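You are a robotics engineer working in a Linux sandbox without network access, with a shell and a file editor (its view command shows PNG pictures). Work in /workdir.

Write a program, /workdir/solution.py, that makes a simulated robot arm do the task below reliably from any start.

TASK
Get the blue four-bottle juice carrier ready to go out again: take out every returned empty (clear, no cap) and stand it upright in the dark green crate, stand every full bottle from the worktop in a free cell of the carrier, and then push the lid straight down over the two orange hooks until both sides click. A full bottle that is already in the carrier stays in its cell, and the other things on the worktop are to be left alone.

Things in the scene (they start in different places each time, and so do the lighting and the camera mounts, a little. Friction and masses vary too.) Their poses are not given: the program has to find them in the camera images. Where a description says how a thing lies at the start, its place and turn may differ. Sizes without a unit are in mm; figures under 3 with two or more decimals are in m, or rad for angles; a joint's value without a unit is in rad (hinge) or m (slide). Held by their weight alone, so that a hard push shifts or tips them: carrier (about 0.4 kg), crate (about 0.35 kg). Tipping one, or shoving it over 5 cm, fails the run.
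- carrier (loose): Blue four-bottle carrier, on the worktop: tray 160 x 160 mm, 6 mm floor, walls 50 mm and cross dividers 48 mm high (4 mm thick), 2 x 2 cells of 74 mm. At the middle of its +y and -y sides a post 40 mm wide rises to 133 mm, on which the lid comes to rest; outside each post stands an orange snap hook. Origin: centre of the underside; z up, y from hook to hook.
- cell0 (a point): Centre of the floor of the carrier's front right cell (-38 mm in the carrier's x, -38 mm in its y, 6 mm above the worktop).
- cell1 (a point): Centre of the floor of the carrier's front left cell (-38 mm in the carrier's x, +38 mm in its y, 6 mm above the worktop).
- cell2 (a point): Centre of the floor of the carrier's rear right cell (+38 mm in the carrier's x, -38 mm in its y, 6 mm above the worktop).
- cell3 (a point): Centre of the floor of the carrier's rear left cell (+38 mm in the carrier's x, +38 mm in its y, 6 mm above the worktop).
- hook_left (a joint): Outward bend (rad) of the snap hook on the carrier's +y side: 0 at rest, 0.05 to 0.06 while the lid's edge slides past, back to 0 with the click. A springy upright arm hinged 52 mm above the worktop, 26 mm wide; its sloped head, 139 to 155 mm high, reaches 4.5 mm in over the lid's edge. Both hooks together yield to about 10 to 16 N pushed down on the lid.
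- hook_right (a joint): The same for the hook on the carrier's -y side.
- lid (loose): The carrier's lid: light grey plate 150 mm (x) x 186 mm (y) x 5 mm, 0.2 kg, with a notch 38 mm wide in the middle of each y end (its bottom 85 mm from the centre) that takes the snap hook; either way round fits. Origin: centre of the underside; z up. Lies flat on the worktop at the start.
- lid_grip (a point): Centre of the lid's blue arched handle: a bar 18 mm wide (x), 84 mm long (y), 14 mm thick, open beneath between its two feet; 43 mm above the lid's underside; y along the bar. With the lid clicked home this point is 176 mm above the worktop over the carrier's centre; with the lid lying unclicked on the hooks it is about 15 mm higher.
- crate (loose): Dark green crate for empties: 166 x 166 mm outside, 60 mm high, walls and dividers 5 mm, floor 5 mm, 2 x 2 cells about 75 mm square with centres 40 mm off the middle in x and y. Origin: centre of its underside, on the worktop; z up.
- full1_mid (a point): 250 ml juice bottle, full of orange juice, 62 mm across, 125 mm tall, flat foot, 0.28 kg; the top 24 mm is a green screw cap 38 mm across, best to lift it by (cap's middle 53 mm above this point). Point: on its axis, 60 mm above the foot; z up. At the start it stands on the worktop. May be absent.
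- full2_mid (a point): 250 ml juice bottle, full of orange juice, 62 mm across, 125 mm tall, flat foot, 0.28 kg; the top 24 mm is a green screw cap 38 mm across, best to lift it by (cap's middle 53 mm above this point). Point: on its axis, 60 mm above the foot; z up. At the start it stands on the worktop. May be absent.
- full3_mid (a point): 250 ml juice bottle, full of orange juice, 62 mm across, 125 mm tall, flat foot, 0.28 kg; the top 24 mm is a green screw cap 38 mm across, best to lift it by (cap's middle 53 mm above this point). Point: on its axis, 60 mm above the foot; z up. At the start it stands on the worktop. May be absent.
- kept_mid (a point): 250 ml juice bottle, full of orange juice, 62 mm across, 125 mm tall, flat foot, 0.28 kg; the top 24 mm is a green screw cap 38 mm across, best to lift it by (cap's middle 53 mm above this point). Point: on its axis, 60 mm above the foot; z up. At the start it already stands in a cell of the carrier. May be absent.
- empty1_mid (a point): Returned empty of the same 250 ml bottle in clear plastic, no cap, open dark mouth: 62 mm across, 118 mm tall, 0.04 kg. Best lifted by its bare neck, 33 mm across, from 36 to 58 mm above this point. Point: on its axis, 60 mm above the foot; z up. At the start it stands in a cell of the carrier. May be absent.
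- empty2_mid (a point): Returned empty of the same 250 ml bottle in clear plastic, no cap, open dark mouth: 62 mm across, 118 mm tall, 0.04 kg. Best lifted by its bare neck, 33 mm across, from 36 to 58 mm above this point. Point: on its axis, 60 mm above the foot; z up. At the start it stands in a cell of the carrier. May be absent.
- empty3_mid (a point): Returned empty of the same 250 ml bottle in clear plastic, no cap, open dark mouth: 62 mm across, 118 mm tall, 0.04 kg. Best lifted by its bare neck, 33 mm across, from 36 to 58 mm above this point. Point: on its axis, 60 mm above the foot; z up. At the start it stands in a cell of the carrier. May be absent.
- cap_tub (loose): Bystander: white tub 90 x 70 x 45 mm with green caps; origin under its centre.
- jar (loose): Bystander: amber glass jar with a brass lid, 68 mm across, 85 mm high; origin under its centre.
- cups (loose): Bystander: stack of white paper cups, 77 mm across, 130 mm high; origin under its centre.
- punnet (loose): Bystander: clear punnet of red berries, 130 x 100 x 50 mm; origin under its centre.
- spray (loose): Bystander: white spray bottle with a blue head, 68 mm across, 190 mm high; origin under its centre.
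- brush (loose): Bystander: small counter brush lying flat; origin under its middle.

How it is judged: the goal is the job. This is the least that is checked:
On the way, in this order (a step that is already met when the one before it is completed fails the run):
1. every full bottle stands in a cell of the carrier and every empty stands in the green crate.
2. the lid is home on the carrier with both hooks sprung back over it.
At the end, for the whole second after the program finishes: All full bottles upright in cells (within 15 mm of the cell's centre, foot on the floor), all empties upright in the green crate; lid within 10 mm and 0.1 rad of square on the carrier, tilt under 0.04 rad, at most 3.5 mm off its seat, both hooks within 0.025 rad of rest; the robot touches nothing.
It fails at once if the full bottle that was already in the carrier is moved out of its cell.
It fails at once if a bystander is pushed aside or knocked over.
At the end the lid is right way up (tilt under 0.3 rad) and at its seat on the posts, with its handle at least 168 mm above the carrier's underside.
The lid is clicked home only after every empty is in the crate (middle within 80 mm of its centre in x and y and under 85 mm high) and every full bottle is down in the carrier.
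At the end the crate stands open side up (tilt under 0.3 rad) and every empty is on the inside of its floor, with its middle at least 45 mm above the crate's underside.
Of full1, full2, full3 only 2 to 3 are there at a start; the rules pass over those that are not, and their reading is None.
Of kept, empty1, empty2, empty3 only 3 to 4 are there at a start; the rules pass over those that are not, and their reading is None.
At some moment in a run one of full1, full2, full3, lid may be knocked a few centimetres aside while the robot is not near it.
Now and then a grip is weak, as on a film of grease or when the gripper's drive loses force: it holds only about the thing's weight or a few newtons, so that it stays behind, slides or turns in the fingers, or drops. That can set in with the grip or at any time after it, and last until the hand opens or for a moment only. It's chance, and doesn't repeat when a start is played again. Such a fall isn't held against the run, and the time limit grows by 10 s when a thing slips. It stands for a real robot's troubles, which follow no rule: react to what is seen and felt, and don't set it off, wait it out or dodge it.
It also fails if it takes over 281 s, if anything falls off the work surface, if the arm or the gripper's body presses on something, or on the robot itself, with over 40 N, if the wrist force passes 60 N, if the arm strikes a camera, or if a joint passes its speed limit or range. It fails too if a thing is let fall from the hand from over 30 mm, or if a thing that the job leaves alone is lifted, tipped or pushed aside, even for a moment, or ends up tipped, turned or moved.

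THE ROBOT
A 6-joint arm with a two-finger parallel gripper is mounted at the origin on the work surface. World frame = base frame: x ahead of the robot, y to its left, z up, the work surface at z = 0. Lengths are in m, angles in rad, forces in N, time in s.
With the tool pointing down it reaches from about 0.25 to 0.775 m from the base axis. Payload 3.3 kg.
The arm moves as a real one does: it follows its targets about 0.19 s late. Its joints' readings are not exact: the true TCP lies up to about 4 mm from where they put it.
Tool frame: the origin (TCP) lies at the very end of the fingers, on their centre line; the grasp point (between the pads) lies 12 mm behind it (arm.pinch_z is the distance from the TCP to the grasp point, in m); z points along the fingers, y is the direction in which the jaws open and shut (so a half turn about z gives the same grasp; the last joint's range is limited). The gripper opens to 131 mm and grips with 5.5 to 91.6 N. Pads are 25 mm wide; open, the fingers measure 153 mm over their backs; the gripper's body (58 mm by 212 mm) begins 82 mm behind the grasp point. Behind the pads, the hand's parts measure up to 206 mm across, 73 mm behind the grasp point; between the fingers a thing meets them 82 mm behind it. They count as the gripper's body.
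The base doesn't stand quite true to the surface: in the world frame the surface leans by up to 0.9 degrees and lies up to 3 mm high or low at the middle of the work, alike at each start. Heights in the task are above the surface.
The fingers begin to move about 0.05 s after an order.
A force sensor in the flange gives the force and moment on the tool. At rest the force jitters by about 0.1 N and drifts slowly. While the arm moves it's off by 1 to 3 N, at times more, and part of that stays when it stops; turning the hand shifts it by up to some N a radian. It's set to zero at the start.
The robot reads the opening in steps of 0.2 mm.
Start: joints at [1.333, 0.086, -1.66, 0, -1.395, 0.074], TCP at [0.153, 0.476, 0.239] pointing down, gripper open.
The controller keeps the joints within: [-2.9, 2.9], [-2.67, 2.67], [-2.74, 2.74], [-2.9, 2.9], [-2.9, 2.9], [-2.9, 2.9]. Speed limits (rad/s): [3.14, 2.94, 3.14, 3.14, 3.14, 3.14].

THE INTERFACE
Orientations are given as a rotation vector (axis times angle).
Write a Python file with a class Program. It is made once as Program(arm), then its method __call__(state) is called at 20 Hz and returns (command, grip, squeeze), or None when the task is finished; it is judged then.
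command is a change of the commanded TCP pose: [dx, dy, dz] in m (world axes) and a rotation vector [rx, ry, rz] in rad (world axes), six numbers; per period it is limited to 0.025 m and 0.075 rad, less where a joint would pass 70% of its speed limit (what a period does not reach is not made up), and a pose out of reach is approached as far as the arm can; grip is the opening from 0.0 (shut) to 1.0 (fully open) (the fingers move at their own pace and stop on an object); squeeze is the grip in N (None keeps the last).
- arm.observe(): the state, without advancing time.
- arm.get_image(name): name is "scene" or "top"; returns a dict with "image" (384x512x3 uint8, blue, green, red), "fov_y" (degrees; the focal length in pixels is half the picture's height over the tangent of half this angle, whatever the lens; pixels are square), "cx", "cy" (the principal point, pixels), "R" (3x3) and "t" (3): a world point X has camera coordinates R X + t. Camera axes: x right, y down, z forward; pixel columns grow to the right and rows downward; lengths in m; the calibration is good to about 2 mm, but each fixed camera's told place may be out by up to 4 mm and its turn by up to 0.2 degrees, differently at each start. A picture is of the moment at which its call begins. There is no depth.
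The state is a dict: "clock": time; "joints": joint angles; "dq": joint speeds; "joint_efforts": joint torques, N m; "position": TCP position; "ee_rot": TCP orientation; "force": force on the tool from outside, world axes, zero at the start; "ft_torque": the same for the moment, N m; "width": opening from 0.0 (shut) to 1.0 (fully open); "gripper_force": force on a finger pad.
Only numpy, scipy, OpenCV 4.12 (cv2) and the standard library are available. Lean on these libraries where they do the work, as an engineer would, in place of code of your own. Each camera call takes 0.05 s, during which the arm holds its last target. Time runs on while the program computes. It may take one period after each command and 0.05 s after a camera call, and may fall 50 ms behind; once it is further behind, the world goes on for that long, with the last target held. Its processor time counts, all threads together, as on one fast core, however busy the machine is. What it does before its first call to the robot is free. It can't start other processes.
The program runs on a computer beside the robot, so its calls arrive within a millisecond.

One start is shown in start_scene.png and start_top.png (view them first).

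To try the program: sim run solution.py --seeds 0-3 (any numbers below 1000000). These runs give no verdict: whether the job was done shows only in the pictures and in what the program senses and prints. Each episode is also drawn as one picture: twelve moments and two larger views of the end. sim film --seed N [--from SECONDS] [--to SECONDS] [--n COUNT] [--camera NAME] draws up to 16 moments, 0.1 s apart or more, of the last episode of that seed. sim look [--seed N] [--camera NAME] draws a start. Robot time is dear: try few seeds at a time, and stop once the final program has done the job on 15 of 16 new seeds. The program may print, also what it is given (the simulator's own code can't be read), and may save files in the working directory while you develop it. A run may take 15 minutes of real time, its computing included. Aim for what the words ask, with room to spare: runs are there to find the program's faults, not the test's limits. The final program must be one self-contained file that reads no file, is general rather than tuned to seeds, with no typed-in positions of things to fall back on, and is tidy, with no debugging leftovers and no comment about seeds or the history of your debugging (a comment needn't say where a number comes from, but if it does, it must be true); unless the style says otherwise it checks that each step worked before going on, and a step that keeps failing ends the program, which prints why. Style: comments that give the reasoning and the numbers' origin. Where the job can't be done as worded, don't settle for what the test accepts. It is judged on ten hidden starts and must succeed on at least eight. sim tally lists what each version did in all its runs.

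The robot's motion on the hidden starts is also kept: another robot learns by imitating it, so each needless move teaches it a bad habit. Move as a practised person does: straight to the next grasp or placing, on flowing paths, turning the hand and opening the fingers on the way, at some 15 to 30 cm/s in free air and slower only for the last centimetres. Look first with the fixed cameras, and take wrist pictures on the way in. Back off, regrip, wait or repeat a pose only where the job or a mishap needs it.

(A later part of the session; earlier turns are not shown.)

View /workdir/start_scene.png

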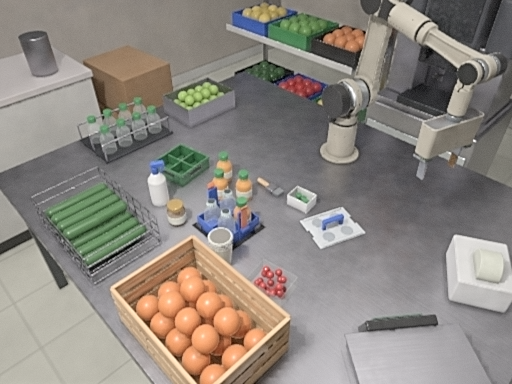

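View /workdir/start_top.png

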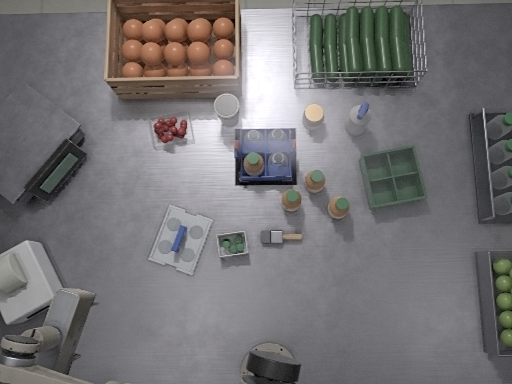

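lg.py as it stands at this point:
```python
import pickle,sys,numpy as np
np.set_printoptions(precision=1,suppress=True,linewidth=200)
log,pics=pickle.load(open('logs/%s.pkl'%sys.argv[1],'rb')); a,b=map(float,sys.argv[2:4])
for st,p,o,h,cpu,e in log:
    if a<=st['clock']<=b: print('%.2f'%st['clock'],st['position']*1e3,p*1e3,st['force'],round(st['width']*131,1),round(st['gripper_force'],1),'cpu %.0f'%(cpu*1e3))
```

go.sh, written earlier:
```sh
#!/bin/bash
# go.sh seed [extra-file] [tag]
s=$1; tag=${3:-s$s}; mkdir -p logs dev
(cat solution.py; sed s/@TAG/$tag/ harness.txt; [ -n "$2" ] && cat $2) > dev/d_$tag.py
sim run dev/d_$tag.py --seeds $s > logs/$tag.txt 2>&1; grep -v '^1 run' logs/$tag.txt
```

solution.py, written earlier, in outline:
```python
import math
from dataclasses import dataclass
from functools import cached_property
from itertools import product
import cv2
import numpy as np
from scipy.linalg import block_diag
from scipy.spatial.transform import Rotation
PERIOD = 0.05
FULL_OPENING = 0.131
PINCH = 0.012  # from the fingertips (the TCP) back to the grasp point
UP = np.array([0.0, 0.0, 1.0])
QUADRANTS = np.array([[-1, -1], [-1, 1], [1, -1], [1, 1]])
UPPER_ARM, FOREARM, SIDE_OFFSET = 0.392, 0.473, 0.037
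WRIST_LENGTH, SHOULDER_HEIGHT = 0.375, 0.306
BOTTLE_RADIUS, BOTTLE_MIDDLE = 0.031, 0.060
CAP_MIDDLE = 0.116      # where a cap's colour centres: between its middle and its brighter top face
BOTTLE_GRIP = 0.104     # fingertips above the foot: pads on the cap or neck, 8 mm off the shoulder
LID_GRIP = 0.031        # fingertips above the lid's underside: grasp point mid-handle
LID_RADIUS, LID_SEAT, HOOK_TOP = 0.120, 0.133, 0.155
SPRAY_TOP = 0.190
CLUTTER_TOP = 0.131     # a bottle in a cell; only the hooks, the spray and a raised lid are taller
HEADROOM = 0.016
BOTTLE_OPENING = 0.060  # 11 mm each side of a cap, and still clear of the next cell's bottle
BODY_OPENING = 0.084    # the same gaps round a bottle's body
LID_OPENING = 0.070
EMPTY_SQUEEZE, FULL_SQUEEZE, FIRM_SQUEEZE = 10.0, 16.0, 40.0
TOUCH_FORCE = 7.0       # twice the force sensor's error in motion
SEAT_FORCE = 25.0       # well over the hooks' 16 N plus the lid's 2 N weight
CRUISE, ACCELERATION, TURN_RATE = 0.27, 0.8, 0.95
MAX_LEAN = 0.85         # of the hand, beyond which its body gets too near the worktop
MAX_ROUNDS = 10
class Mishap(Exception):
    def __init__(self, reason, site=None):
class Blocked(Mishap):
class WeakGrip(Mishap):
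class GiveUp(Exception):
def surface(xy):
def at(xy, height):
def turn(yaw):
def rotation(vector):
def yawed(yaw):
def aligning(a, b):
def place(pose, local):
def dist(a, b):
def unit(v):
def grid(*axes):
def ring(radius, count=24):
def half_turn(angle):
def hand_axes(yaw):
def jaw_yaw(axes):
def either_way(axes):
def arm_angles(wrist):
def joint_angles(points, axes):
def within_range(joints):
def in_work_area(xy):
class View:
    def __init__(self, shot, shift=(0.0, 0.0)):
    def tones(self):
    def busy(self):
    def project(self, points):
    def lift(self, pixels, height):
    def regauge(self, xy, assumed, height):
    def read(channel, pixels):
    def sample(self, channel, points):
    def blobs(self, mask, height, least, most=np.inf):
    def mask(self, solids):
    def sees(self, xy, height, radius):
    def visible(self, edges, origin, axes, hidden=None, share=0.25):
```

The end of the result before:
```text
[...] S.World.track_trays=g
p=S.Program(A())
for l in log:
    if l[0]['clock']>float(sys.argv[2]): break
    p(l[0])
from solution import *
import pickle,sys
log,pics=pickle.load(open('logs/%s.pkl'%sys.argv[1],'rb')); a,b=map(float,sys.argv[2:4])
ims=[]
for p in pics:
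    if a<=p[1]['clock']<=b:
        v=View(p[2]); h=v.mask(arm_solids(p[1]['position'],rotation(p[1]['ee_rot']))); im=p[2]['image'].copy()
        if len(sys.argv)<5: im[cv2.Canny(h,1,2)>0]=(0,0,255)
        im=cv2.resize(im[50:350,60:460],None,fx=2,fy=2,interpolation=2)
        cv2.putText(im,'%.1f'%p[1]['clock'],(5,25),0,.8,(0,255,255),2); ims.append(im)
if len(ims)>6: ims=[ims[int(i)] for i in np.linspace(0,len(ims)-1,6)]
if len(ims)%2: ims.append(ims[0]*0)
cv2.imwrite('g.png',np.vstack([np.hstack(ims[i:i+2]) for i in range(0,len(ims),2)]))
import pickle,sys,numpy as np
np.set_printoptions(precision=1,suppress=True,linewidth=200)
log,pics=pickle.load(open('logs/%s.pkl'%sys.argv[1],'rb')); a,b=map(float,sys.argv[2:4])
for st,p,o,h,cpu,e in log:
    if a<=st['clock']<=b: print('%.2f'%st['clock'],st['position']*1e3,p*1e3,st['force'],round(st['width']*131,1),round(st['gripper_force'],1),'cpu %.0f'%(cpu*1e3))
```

```bash
cd /workdir && cat harness.txt; cat dv.py; cat ev.py; cat t20.py
```

```text

# ---- development harness
import pickle as _pk, time as _tm
_Base = Program
class _Arm:
    def __init__(s, arm): s.a=arm; s.pics=[]; s.pinch_z=arm.pinch_z
    def observe(s): return s.a.observe()
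    def get_image(s, n):
        st=s.a.observe(); c=s.a.get_image(n); s.pics.append((n,st,c)); return c
class Program(_Base):
    def __init__(s, arm):
        super().__init__(_Arm(arm)); s.log=[]; s.saved=0
    def __call__(s, st):
        t=_tm.process_time()
        try:
            _hook(s, st)
            r=super().__call__(st)
            if r is not None: r=_post(s,st,r)
        except Exception:
            import traceback; print(traceback.format_exc()); r=None
        s.log.append((st,s.target.copy(),s.opening,s.held_width,_tm.process_time()-t,s.hand_eye.offset(np.array([.55,.05]))))
        if r is None or (np.linalg.norm(st['force'])>45 and not s.saved):
            s.saved=1
            if r is None:
                for n in ('top','scene'): s.arm.get_image(n)
                w=s.world
                if w and w.lid: print('lid',((w.lid.xy-w.carrier.pose[:2])@turn(w.carrier.pose[2])*1e3).round(1),'h %.1f tilt %.3f yaw %.3f'%(w.lid.height*1e3,w.lid.tilt,half_turn(w.lid.yaw-w.carrier.pose[2])),'stock',w.stock,'eye',(s.hand_eye.offset(np.array([.55,.05]))*1e3).round(1),len(s.hand_eye.places))
            _pk.dump((s.log,s.arm.pics),open('/workdir/logs/@TAG.pkl','wb'))
        return r
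def _hook(s,st): pass
def _post(s,st,r): return r
import pickle,cv2,numpy as np,sys
rows=[]
for t in sys.argv[1:]:
    log,pics=pickle.load(open('logs/%s.pkl'%t,'rb'))
    rows.append(np.hstack([cv2.resize(pics[-2][2]['image'][90:330,70:450],None,fx=2.4,fy=2.4,interpolation=2),cv2.resize(pics[-1][2]['image'][90:330,110:420],None,fx=2.4,fy=2.4,interpolation=2)]))
for j in range(0,len(rows),2): cv2.imwrite('g%d.png'%(j//2),np.vstack(rows[j:j+2]))
import pickle,numpy as np,sys
np.set_printoptions(precision=1,suppress=True,linewidth=200)
log,pics=pickle.load(open('logs/%s.pkl'%sys.argv[1],'rb'))
last=None
for st,p,o,h,cpu,e in log:
    if (h,o)!=last or cpu>.25: print('%.2f'%st['clock'],st['position']*1e3,st['force'],h,o,e*1e3,'cpu %.2f'%cpu)
    last=h,o
print(log[-1][0]['clock'])
from solution import *
import pickle,sys,time
np.set_printoptions(precision=1,suppress=True,linewidth=200)
def V(p,shift=(0,0)):
    v=View(p[2],shift); v.hidden=v.mask(arm_solids(p[1]['position'],rotation(p[1]['ee_rot']))); return v
for t in sys.argv[1:]:
    log,pics=pickle.load(open('logs/%s.pkl'%t,'rb')); w=World(V(pics[0]),V(pics[1])); P=w.carrier.pose.copy(); Q=w.crate.pose.copy(); T=0; print(t)
    end=min([l[0]['clock'] for l in log if l[3]==.018]+[999])
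    for p in pics[2:]:
        if p[0]!='top' or p[1]['clock']>end: continue
        v=V(p); a,b=w.carrier.pose.copy(),w.crate.pose.copy(); t0=time.time()
        w.track_trays(v); T=max(T,time.time()-t0)
        if (a!=w.carrier.pose).any() or (b!=w.crate.pose).any(): print('  ','%.1f'%p[1]['clock'],(w.carrier.pose-P)*1e3,(w.crate.pose-Q)*1e3)
    e=V(pics[-2]); print('   max %.0f ms'%(T*1e3))
```

```bash
cd /workdir && for T in 15 39; do cat > x_stop$T.txt <<EOF
def _post(s,st,r): return r if st['clock']<$T else None
EOF
done
(./go.sh 101 x_stop39.txt & ./go.sh 102 x_stop15.txt; wait); python3 ev.py s101; python3 ev.py s102; python3 t20.py s101 s102
cat > ov.py <<'EOF'
from solution import *
import pickle,sys
np.set_printoptions(precision=4,suppress=True,linewidth=200)
ims=[]
for t in sys.argv[1:]:
    log,pics=pickle.load(open('logs/%s.pkl'%t,'rb'))
    top=View(pics[0][2]); w=World(top,View(pics[1][2]))
    print(t,w.carrier.pose,w.carrier.score,w.crate.pose,w.crate.score,w.scene_shift)
    K=5; im=cv2.resize(top.image,None,fx=K,fy=K,interpolation=2)
    row=[]
    for tr in w.trays:
        for o,*_ in tr.edges:
            for p in top.project(at(tr.pose,0)+o[:,:3]@yawed(tr.pose[2]).T): cv2.circle(im,tuple(((p+.5)*K).astype(int)),1,(0,0,255),-1)
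        c=((top.project(at(tr.pose,0.03))+.5)*K).astype(int); row.append(im[c[1]-250:c[1]+250,c[0]-250:c[0]+250])
    ims.append(np.hstack(row))
cv2.imwrite('g.png',np.vstack(ims))
EOF
python3 ov.py s101 s102
```

View /workdir/g.png

```text
seed 102: ran (16.51 s, 0.21 s of it while the program computed)
  peaks (forces smoothed over 0.04 s; joint_speed as a share of its limit): {'wrist_N': 20.26, 'joint_speed': 0.26}
  printed:
    13.3 s: the bottle caught on the cell's rim, and is set down to be gripped anew
    lid [-82.5 308.5] h 0.0 tilt 0.000 yaw -0.022 stock {True: 3, False: 3} eye [4.4 4.  0. ] 13
seed 102 drawn, picture: /workdir/pics/film_91_102.png
seed 101: ran (35.68 s, 0.18 s of it while the program computed)
  peaks (forces smoothed over 0.04 s; joint_speed as a share of its limit): {'wrist_N': 28.0, 'joint_speed': 0.2}
  printed:
    done: the bottles are exchanged and the lid is seen to be home
    lid [0.1 0.8] h 133.0 tilt 0.012 yaw 0.003 stock {True: 3, False: 2} eye [ 1.8 -0.   0. ] 22
seed 101 drawn, picture: /workdir/pics/film_92_101.png
0.00 [153.3 475.7 238.1] [0. 0. 0.] None 0.06 [1.2 1.4 0. ] cpu 0.26
3.44 [569.9  56.1 112.3] [1.5 0.4 0.6] None 0.0 [1.7 0.5 0. ] cpu 0.00
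3.74 [570.3  55.9 111.1] [0.1 1.  4.1] 0.033 0.0 [1.7 0.6 0. ] cpu 0.01
7.64 [ 579.3 -338.3  109.3] [-0.6  0.4 -0.4] None 0.06 [1.7 0.6 0. ] cpu 0.00
9.69 [ 548.4 -169.3  105.8] [-0.2  0.3  0.4] None 0.0 [1.7 0.6 0. ] cpu 0.00
9.94 [ 548.8 -168.9  104.2] [-1.7 -0.   3.6] 0.038 0.0 [1.7 0.6 0. ] cpu 0.01
13.04 [573.9 -20.5 111.8] [-1.2  0.6 -3.5] None 0.06 [1.8 0.2 0. ] cpu 0.00
14.84 [649.9 -15.6 112.5] [-1.7  0.3  0.4] None 0.0 [1.9 0.1 0. ] cpu 0.00
15.14 [650.5 -15.6 110.9] [-0.9 -0.1  3.9] 0.033 0.0 [1.8 0.2 0. ] cpu 0.01
19.04 [ 498.8 -332.7  109.6] [-0.4 -0.3 -0.5] None 0.06 [1.8 0.2 0. ] cpu 0.00
21.19 [ 658.8 -197.6  105.2] [-1.1  0.4  0.1] None 0.0 [1.8 0.2 0. ] cpu 0.00
21.44 [ 659.3 -197.3  104.1] [-1.1 -0.1  3.1] 0.038 0.0 [1.8 0.2 0. ] cpu 0.01
24.79 [651.8 -16.6 111.6] [-0.8 -0.1 -3.5] None 0.06 [1.7 0.2 0. ] cpu 0.00
24.94 [651.8 -17.1 111.6] [-0.7  0.5  0. ] None 0.07 [1.7 0.2 0. ] cpu 0.03
28.19 [489.5 365.3  34.8] [-2.5 -0.7  0. ] None 0.0 [1.7 0.2 0. ] cpu 0.00
28.59 [489.6 365.5  33.3] [-2.3 -1.8  4.2] 0.018 0.0 [1.7 0.2 0. ] cpu 0.01
32.49 [609.9  19.2 164.2] [-10.2  -2.4  25.5] None 0.07 [1.8 0.1 0. ] cpu 0.00
34.09 [559.8 104.8 220.7] [-0.9 -1.2  0.3] None 0.07 [ 1.8 -0.   0. ] cpu 0.28
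34.0917
0.00 [153.3 475.7 238.1] [0. 0. 0.] None 0.06 [1.9 4.5 0. ] cpu 0.27
3.44 [534.2  77.1 112.7] [0.7 0.5 0.3] None 0.0 [4.3 3.9 0. ] cpu 0.00
3.74 [534.8  76.9 111.3] [-0.2  1.4  4.1] 0.033 0.0 [4. 4. 0.] cpu 0.01
13.06 [ 210.1 -199.3  101. ] [0.5 2.3 8.7] None 0.06 [4.4 4.  0. ] cpu 0.00
15.1083
s101
   max 22 ms
s102
   max 9 ms
s101 [0.6122 0.0192 0.0463] 0.35630888 [ 0.5383 -0.3758 -0.0511] 0.5120343 [-0.637   0.7843]
s102 [ 0.5726  0.036  -0.1004] 0.37873432 [ 0.5421 -0.3297  0.03  ] 0.20321958 [-0.209  -0.7841]
```

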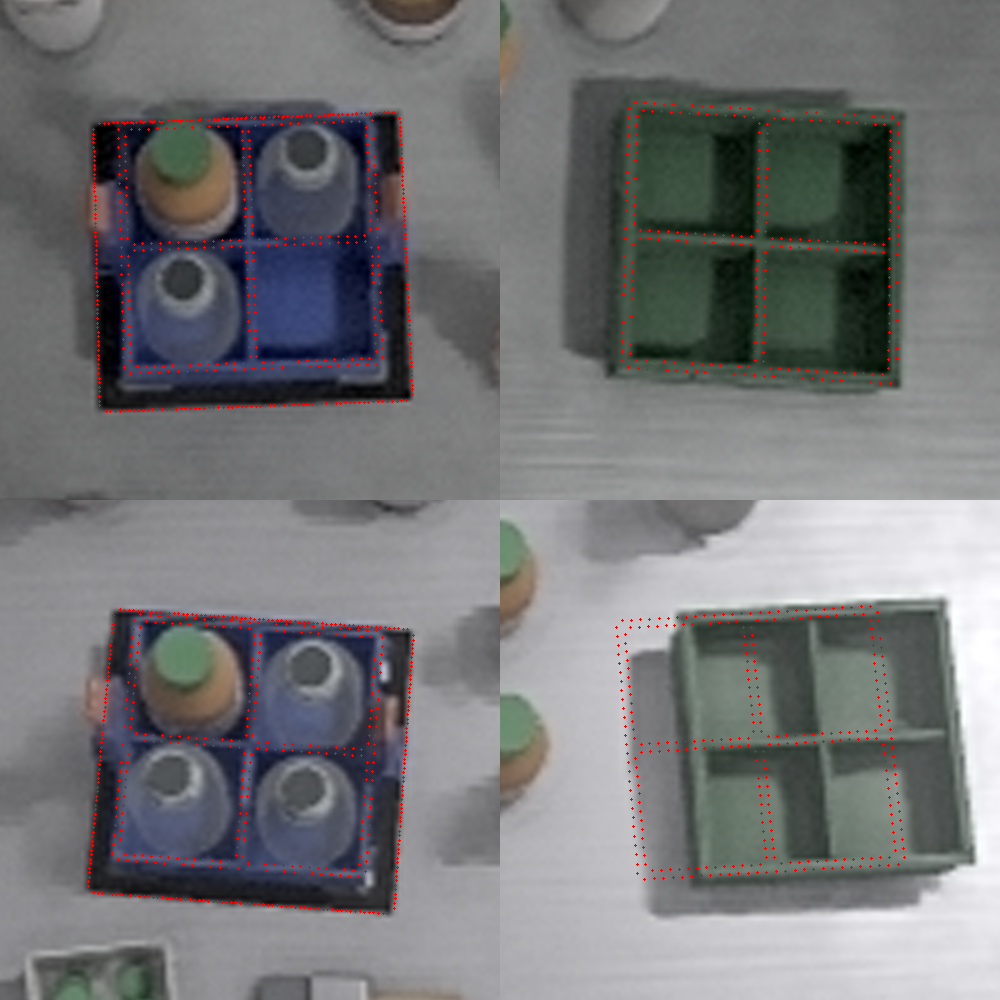

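```bash
cd /workdir && python3 - <<'EOF'
import cv2,numpy as np
a=cv2.imread('pics/film_90_101.png'); b=cv2.imread('pics/film_92_101.png')
def z(im): return np.hstack([cv2.resize(im[800:940,220:360],None,fx=4,fy=4,interpolation=2),cv2.resize(im[850:990,830:970],None,fx=4,fy=4,interpolation=2)])
cv2.imwrite('g.png',np.vstack([z(a),z(b)]))
t=[cv2.resize(a[r*225+70:r*225+160,c*300+105:c*300+195],None,fx=4,fy=4,interpolation=2) for r in range(3) for c in range(4)]
cv2.imwrite('g1.png',np.vstack([np.hstack(t[i:i+4]) for i in (0,4,8)]))
EOF
python3 lg.py s101 29.5 33.2; ls pics | grep 101
```

View /workdir/g.png

View /workdir/g1.png

View /workdir/pics/film_92_101.png

```text
29.54 [489.1 365.1 170.3] [496.  346.  216.6] [-1.9 -0.8 -2.2] 17.7 40.0 cpu 0
29.59 [489.1 364.5 181.6] [499.6 336.  221.8] [-2.4  1.  -3. ] 17.7 40.0 cpu 0
29.64 [489.9 362.1 191.8] [503.6 324.4 225.4] [-1.8  1.3 -2.5] 17.7 40.0 cpu 0
29.69 [491.4 357.6 200.6] [508.  312.  227.7] [-1.8  0.1 -0.9] 17.7 40.0 cpu 0
29.74 [493.9 350.8 208.1] [512.5 299.3 228.8] [-2.3  0.1 -2.3] 17.7 40.0 cpu 0
29.79 [497.1 341.8 214.3] [516.9 286.6 229. ] [-2.6 -0.1 -3. ] 17.7 40.0 cpu 1
29.84 [501.4 331.6 219.7] [521.4 273.9 229. ] [-1.4 -0.4 -3.2] 17.7 40.0 cpu 0
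29.89 [506.6 320.9 224.5] [525.8 261.3 229. ] [-1.2  1.1 -0.8] 17.7 40.0 cpu 0
29.94 [511.6 309.5 227.7] [530.3 248.6 229. ] [-3.   0.8 -1.9] 17.7 40.0 cpu 1
29.99 [516.2 297.4 229.4] [534.7 235.9 229. ] [-2.7  1.2 -2.9] 17.7 40.0 cpu 0
30.04 [520.4 284.8 230.1] [539.2 223.3 229. ] [-1.3 -0.4 -1.9] 17.7 40.0 cpu 0
30.09 [524.7 272.1 230.4] [543.6 210.6 229. ] [-1.4 -0.5 -0.5] 17.7 40.0 cpu 0
30.14 [528.9 259.4 230.5] [548.1 198.  229. ] [-1.4  1.  -1.5] 17.7 40.0 cpu 0
30.19 [533.2 246.6 230.6] [552.5 185.3 229. ] [-2.3 -1.1 -1.2] 17.7 40.0 cpu 0
30.24 [537.6 233.9 230.7] [557.  172.7 229. ] [-1.8 -0.8  0.1] 17.7 40.0 cpu 0
30.29 [542.  221.2 230.8] [561.4 160.  229. ] [-1.4 -2.4 -2.8] 17.7 40.0 cpu 0
30.34 [546.4 208.6 230.8] [565.9 147.3 229. ] [-2.6 -0.1 -2.1] 17.7 40.0 cpu 0
30.39 [550.9 195.9 230.9] [570.3 134.7 229. ] [-2.5 -2.2 -2. ] 17.7 40.0 cpu 0
30.44 [555.3 183.2 230.9] [574.8 122.  229. ] [-1.7 -1.2 -3.9] 17.7 40.0 cpu 0
30.49 [559.3 170.4 230.9] [579.3 109.3 229. ] [-2.2  0.3 -3.5] 17.7 40.0 cpu 0
30.54 [563.1 157.5 230.9] [583.7  96.6 229. ] [-2.2 -1.1 -3.8] 17.7 40.0 cpu 0
30.59 [567.2 144.8 231.1] [588.2  84.  228.7] [-0.5  0.6 -1.8] 17.7 40.0 cpu 0
30.64 [571.6 132.1 231.5] [592.6  71.3 227.6] [-2.4  0.2 -0.8] 17.7 40.0 cpu 0
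30.69 [576.1 119.5 231.8] [598.9  53.4 223.6] [-3.3  0.4 -2.7] 17.7 40.0 cpu 0
30.74 [580.7 106.9 231.8] [603.4  38.9 217. ] [-3.1  1.4 -2.8] 17.7 40.0 cpu 28
30.84 [589.8  81.1 230.1] [605.8  32.1 211.7] [-0.1 -2.  -2.2] 17.7 40.0 cpu 1
30.89 [593.   69.8 228.2] [607.9  26.1 204.5] [-0.8 -1.  -0.6] 17.7 40.0 cpu 1
30.94 [595.5  59.1 225.4] [608.4  23.4 199.4] [-2.1 -2.2 -0.9] 17.7 40.0 cpu 27
31.04 [601.5  41.7 216.9] [608.8  22.3 196.9] [-1.9 -2.3 -3.2] 17.7 40.0 cpu 2
31.09 [604.1  35.8 212.9] [609.   21.5 194.5] [-1.  -0.8 -3.6] 17.7 40.0 cpu 1
31.14 [606.6  31.6 209.4] [609.3  20.9 192.1] [-0.  -0.7 -3. ] 17.7 40.0 cpu 0
31.19 [608.3  28.5 206.1] [609.5  20.3 189.7] [-0.7 -1.  -2.9] 17.7 40.0 cpu 0
31.24 [609.2  26.2 202.7] [609.6  19.9 187.5] [-2.2  0.2 -3.4] 17.7 40.0 cpu 0
31.29 [609.4  24.6 199.2] [609.7  19.7 185.5] [-1.5  0.6 -2.8] 17.7 40.0 cpu 0
31.34 [609.4  23.4 196. ] [609.7  19.5 183.8] [-2.3  0.1 -2.3] 17.7 40.0 cpu 0
31.39 [609.4  22.4 193. ] [609.8  19.4 182.3] [-2.3 -0.  -2.9] 17.7 40.0 cpu 1
31.44 [609.5  21.7 190.5] [609.8  19.4 180.8] [-3.  -0.6 -3. ] 17.7 40.0 cpu 0
31.49 [609.6  21.2 188.2] [609.8  19.3 179.3] [-2.8 -0.2 -1.5] 17.7 40.0 cpu 0
31.54 [609.7  20.8 186.2] [609.8  19.3 177.8] [-1.5 -1.2 -0.9] 17.7 40.0 cpu 0
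31.59 [609.8  20.4 184.5] [609.8  19.3 176.3] [-1.9 -1.4  3. ] 17.7 40.0 cpu 1
31.64 [609.9  20.  183.1] [609.8  19.3 174.8] [-3.7 -1.6 -1.2] 17.7 40.0 cpu 0
31.69 [609.6  19.7 181.4] [609.8  19.3 173.3] [-3.7 -2.3  0.7] 17.7 40.0 cpu 0
31.74 [609.6  19.5 179.7] [609.8  19.3 171.8] [-3.5 -3.1  1.2] 17.7 40.0 cpu 0
31.79 [609.8  19.4 178.2] [609.8  19.3 170.3] [-3.9 -2.7  3.9] 17.7 40.0 cpu 0
31.84 [609.9  19.4 176.8] [609.8  19.3 168.8] [-4.5 -2.2  5.5] 17.7 40.0 cpu 0
31.89 [610.   19.4 175.5] [609.8  19.3 167.3] [-5.4 -2.2  6.8] 17.7 40.0 cpu 1
31.94 [610.1  19.4 174.4] [609.8  19.3 165.9] [-5.9 -1.6 18.8] 17.7 40.0 cpu 0
31.99 [610.3  19.4 173.3] [609.8  19.3 164.6] [-2.6  1.4  0.5] 17.7 40.0 cpu 0
32.04 [610.6  19.4 171.3] [609.8  19.3 163.6] [-2.4 -1.   2. ] 17.7 40.0 cpu 0
32.09 [610.3  19.4 169. ] [609.8  19.3 162.9] [-2.1 -1.1  0.1] 17.7 40.0 cpu 0
32.14 [610.1  19.3 167.1] [609.8  19.3 162.3] [-1.5 -1.3 -1. ] 17.7 40.0 cpu 0
32.19 [609.9  19.3 165.6] [609.8  19.3 161.8] [-2.  -2.2 -2.3] 17.7 40.0 cpu 0
32.24 [609.7  19.2 164.4] [609.8  19.3 161.3] [-2.1 -3.1 -0.6] 17.7 40.0 cpu 0
32.29 [609.8  19.2 164.2] [609.8  19.3 160.8] [-4.3 -2.5 13.8] 17.7 40.0 cpu 0
32.34 [609.8  19.2 164.2] [609.8  19.3 160.3] [-6.4 -2.6 15.1] 17.7 40.0 cpu 0
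32.39 [609.8  19.2 164.2] [609.8  19.3 159.8] [-7.5 -2.7 16.6] 17.7 40.0 cpu 0
32.44 [609.9  19.2 164.2] [609.8  19.3 159.3] [-9.1 -2.7 22.5] 17.7 40.0 cpu 0
32.49 [609.9  19.2 164.2] [609.8  19.3 164.2] [-10.2  -2.4  25.5] 17.7 40.0 cpu 0
32.54 [609.9  19.2 164.2] [609.8  19.3 164.2] [-11.6  -1.1  29. ] 17.7 40.0 cpu 1
32.59 [610.8  19.3 163.3] [609.8  19.3 164.2] [-1.4 -1.3  1.9] 22.7 0.0 cpu 21
32.69 [610.8  19.4 162.6] [609.8  19.3 164.2] [-1.9 -0.6 -0.1] 43.0 0.0 cpu 0
32.74 [610.8  19.4 162.7] [609.8  19.3 164.2] [-1.7 -0.2 -0.2] 54.5 0.0 cpu 0
32.79 [610.8  19.4 162.6] [609.8  19.3 164.5] [-1.8 -0.5 -0.4] 64.3 0.0 cpu 51
32.84 [610.5  19.3 162.6] [609.8  19.3 165.4] [-1.5  0.3 -0.2] 68.0 0.0 cpu 1
32.89 [609.9  19.3 162.6] [609.8  19.3 167.5] [-1.6  0.1 -0.3] 69.3 0.0 cpu 0
32.94 [609.5  19.2 162.6] [609.8  19.3 171.5] [-1.6 -0.4 -0.2] 69.8 0.0 cpu 0
32.99 [608.9  19.2 162.6] [609.8  19.4 177.5] [-1.5 -0.9 -1.2] 69.8 0.0 cpu 0
33.04 [608.2  19.1 163.1] [609.5  19.9 185.4] [-1.6 -0.5 -0.6] 70.0 0.0 cpu 0
33.09 [607.8  19.1 164.5] [608.5  21.5 194.5] [-2.  -0.4 -1.1] 70.0 0.0 cpu 0
33.14 [607.8  19.1 167.9] [606.6  24.8 203.7] [-1.4 -1.2 -1.5] 70.0 0.0 cpu 0
33.19 [607.9  19.1 173.4] [603.6  29.9 211.7] [-2.6 -0.9 -1.4] 70.0 0.0 cpu 0
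film_90_101.png
film_92_101.png
```

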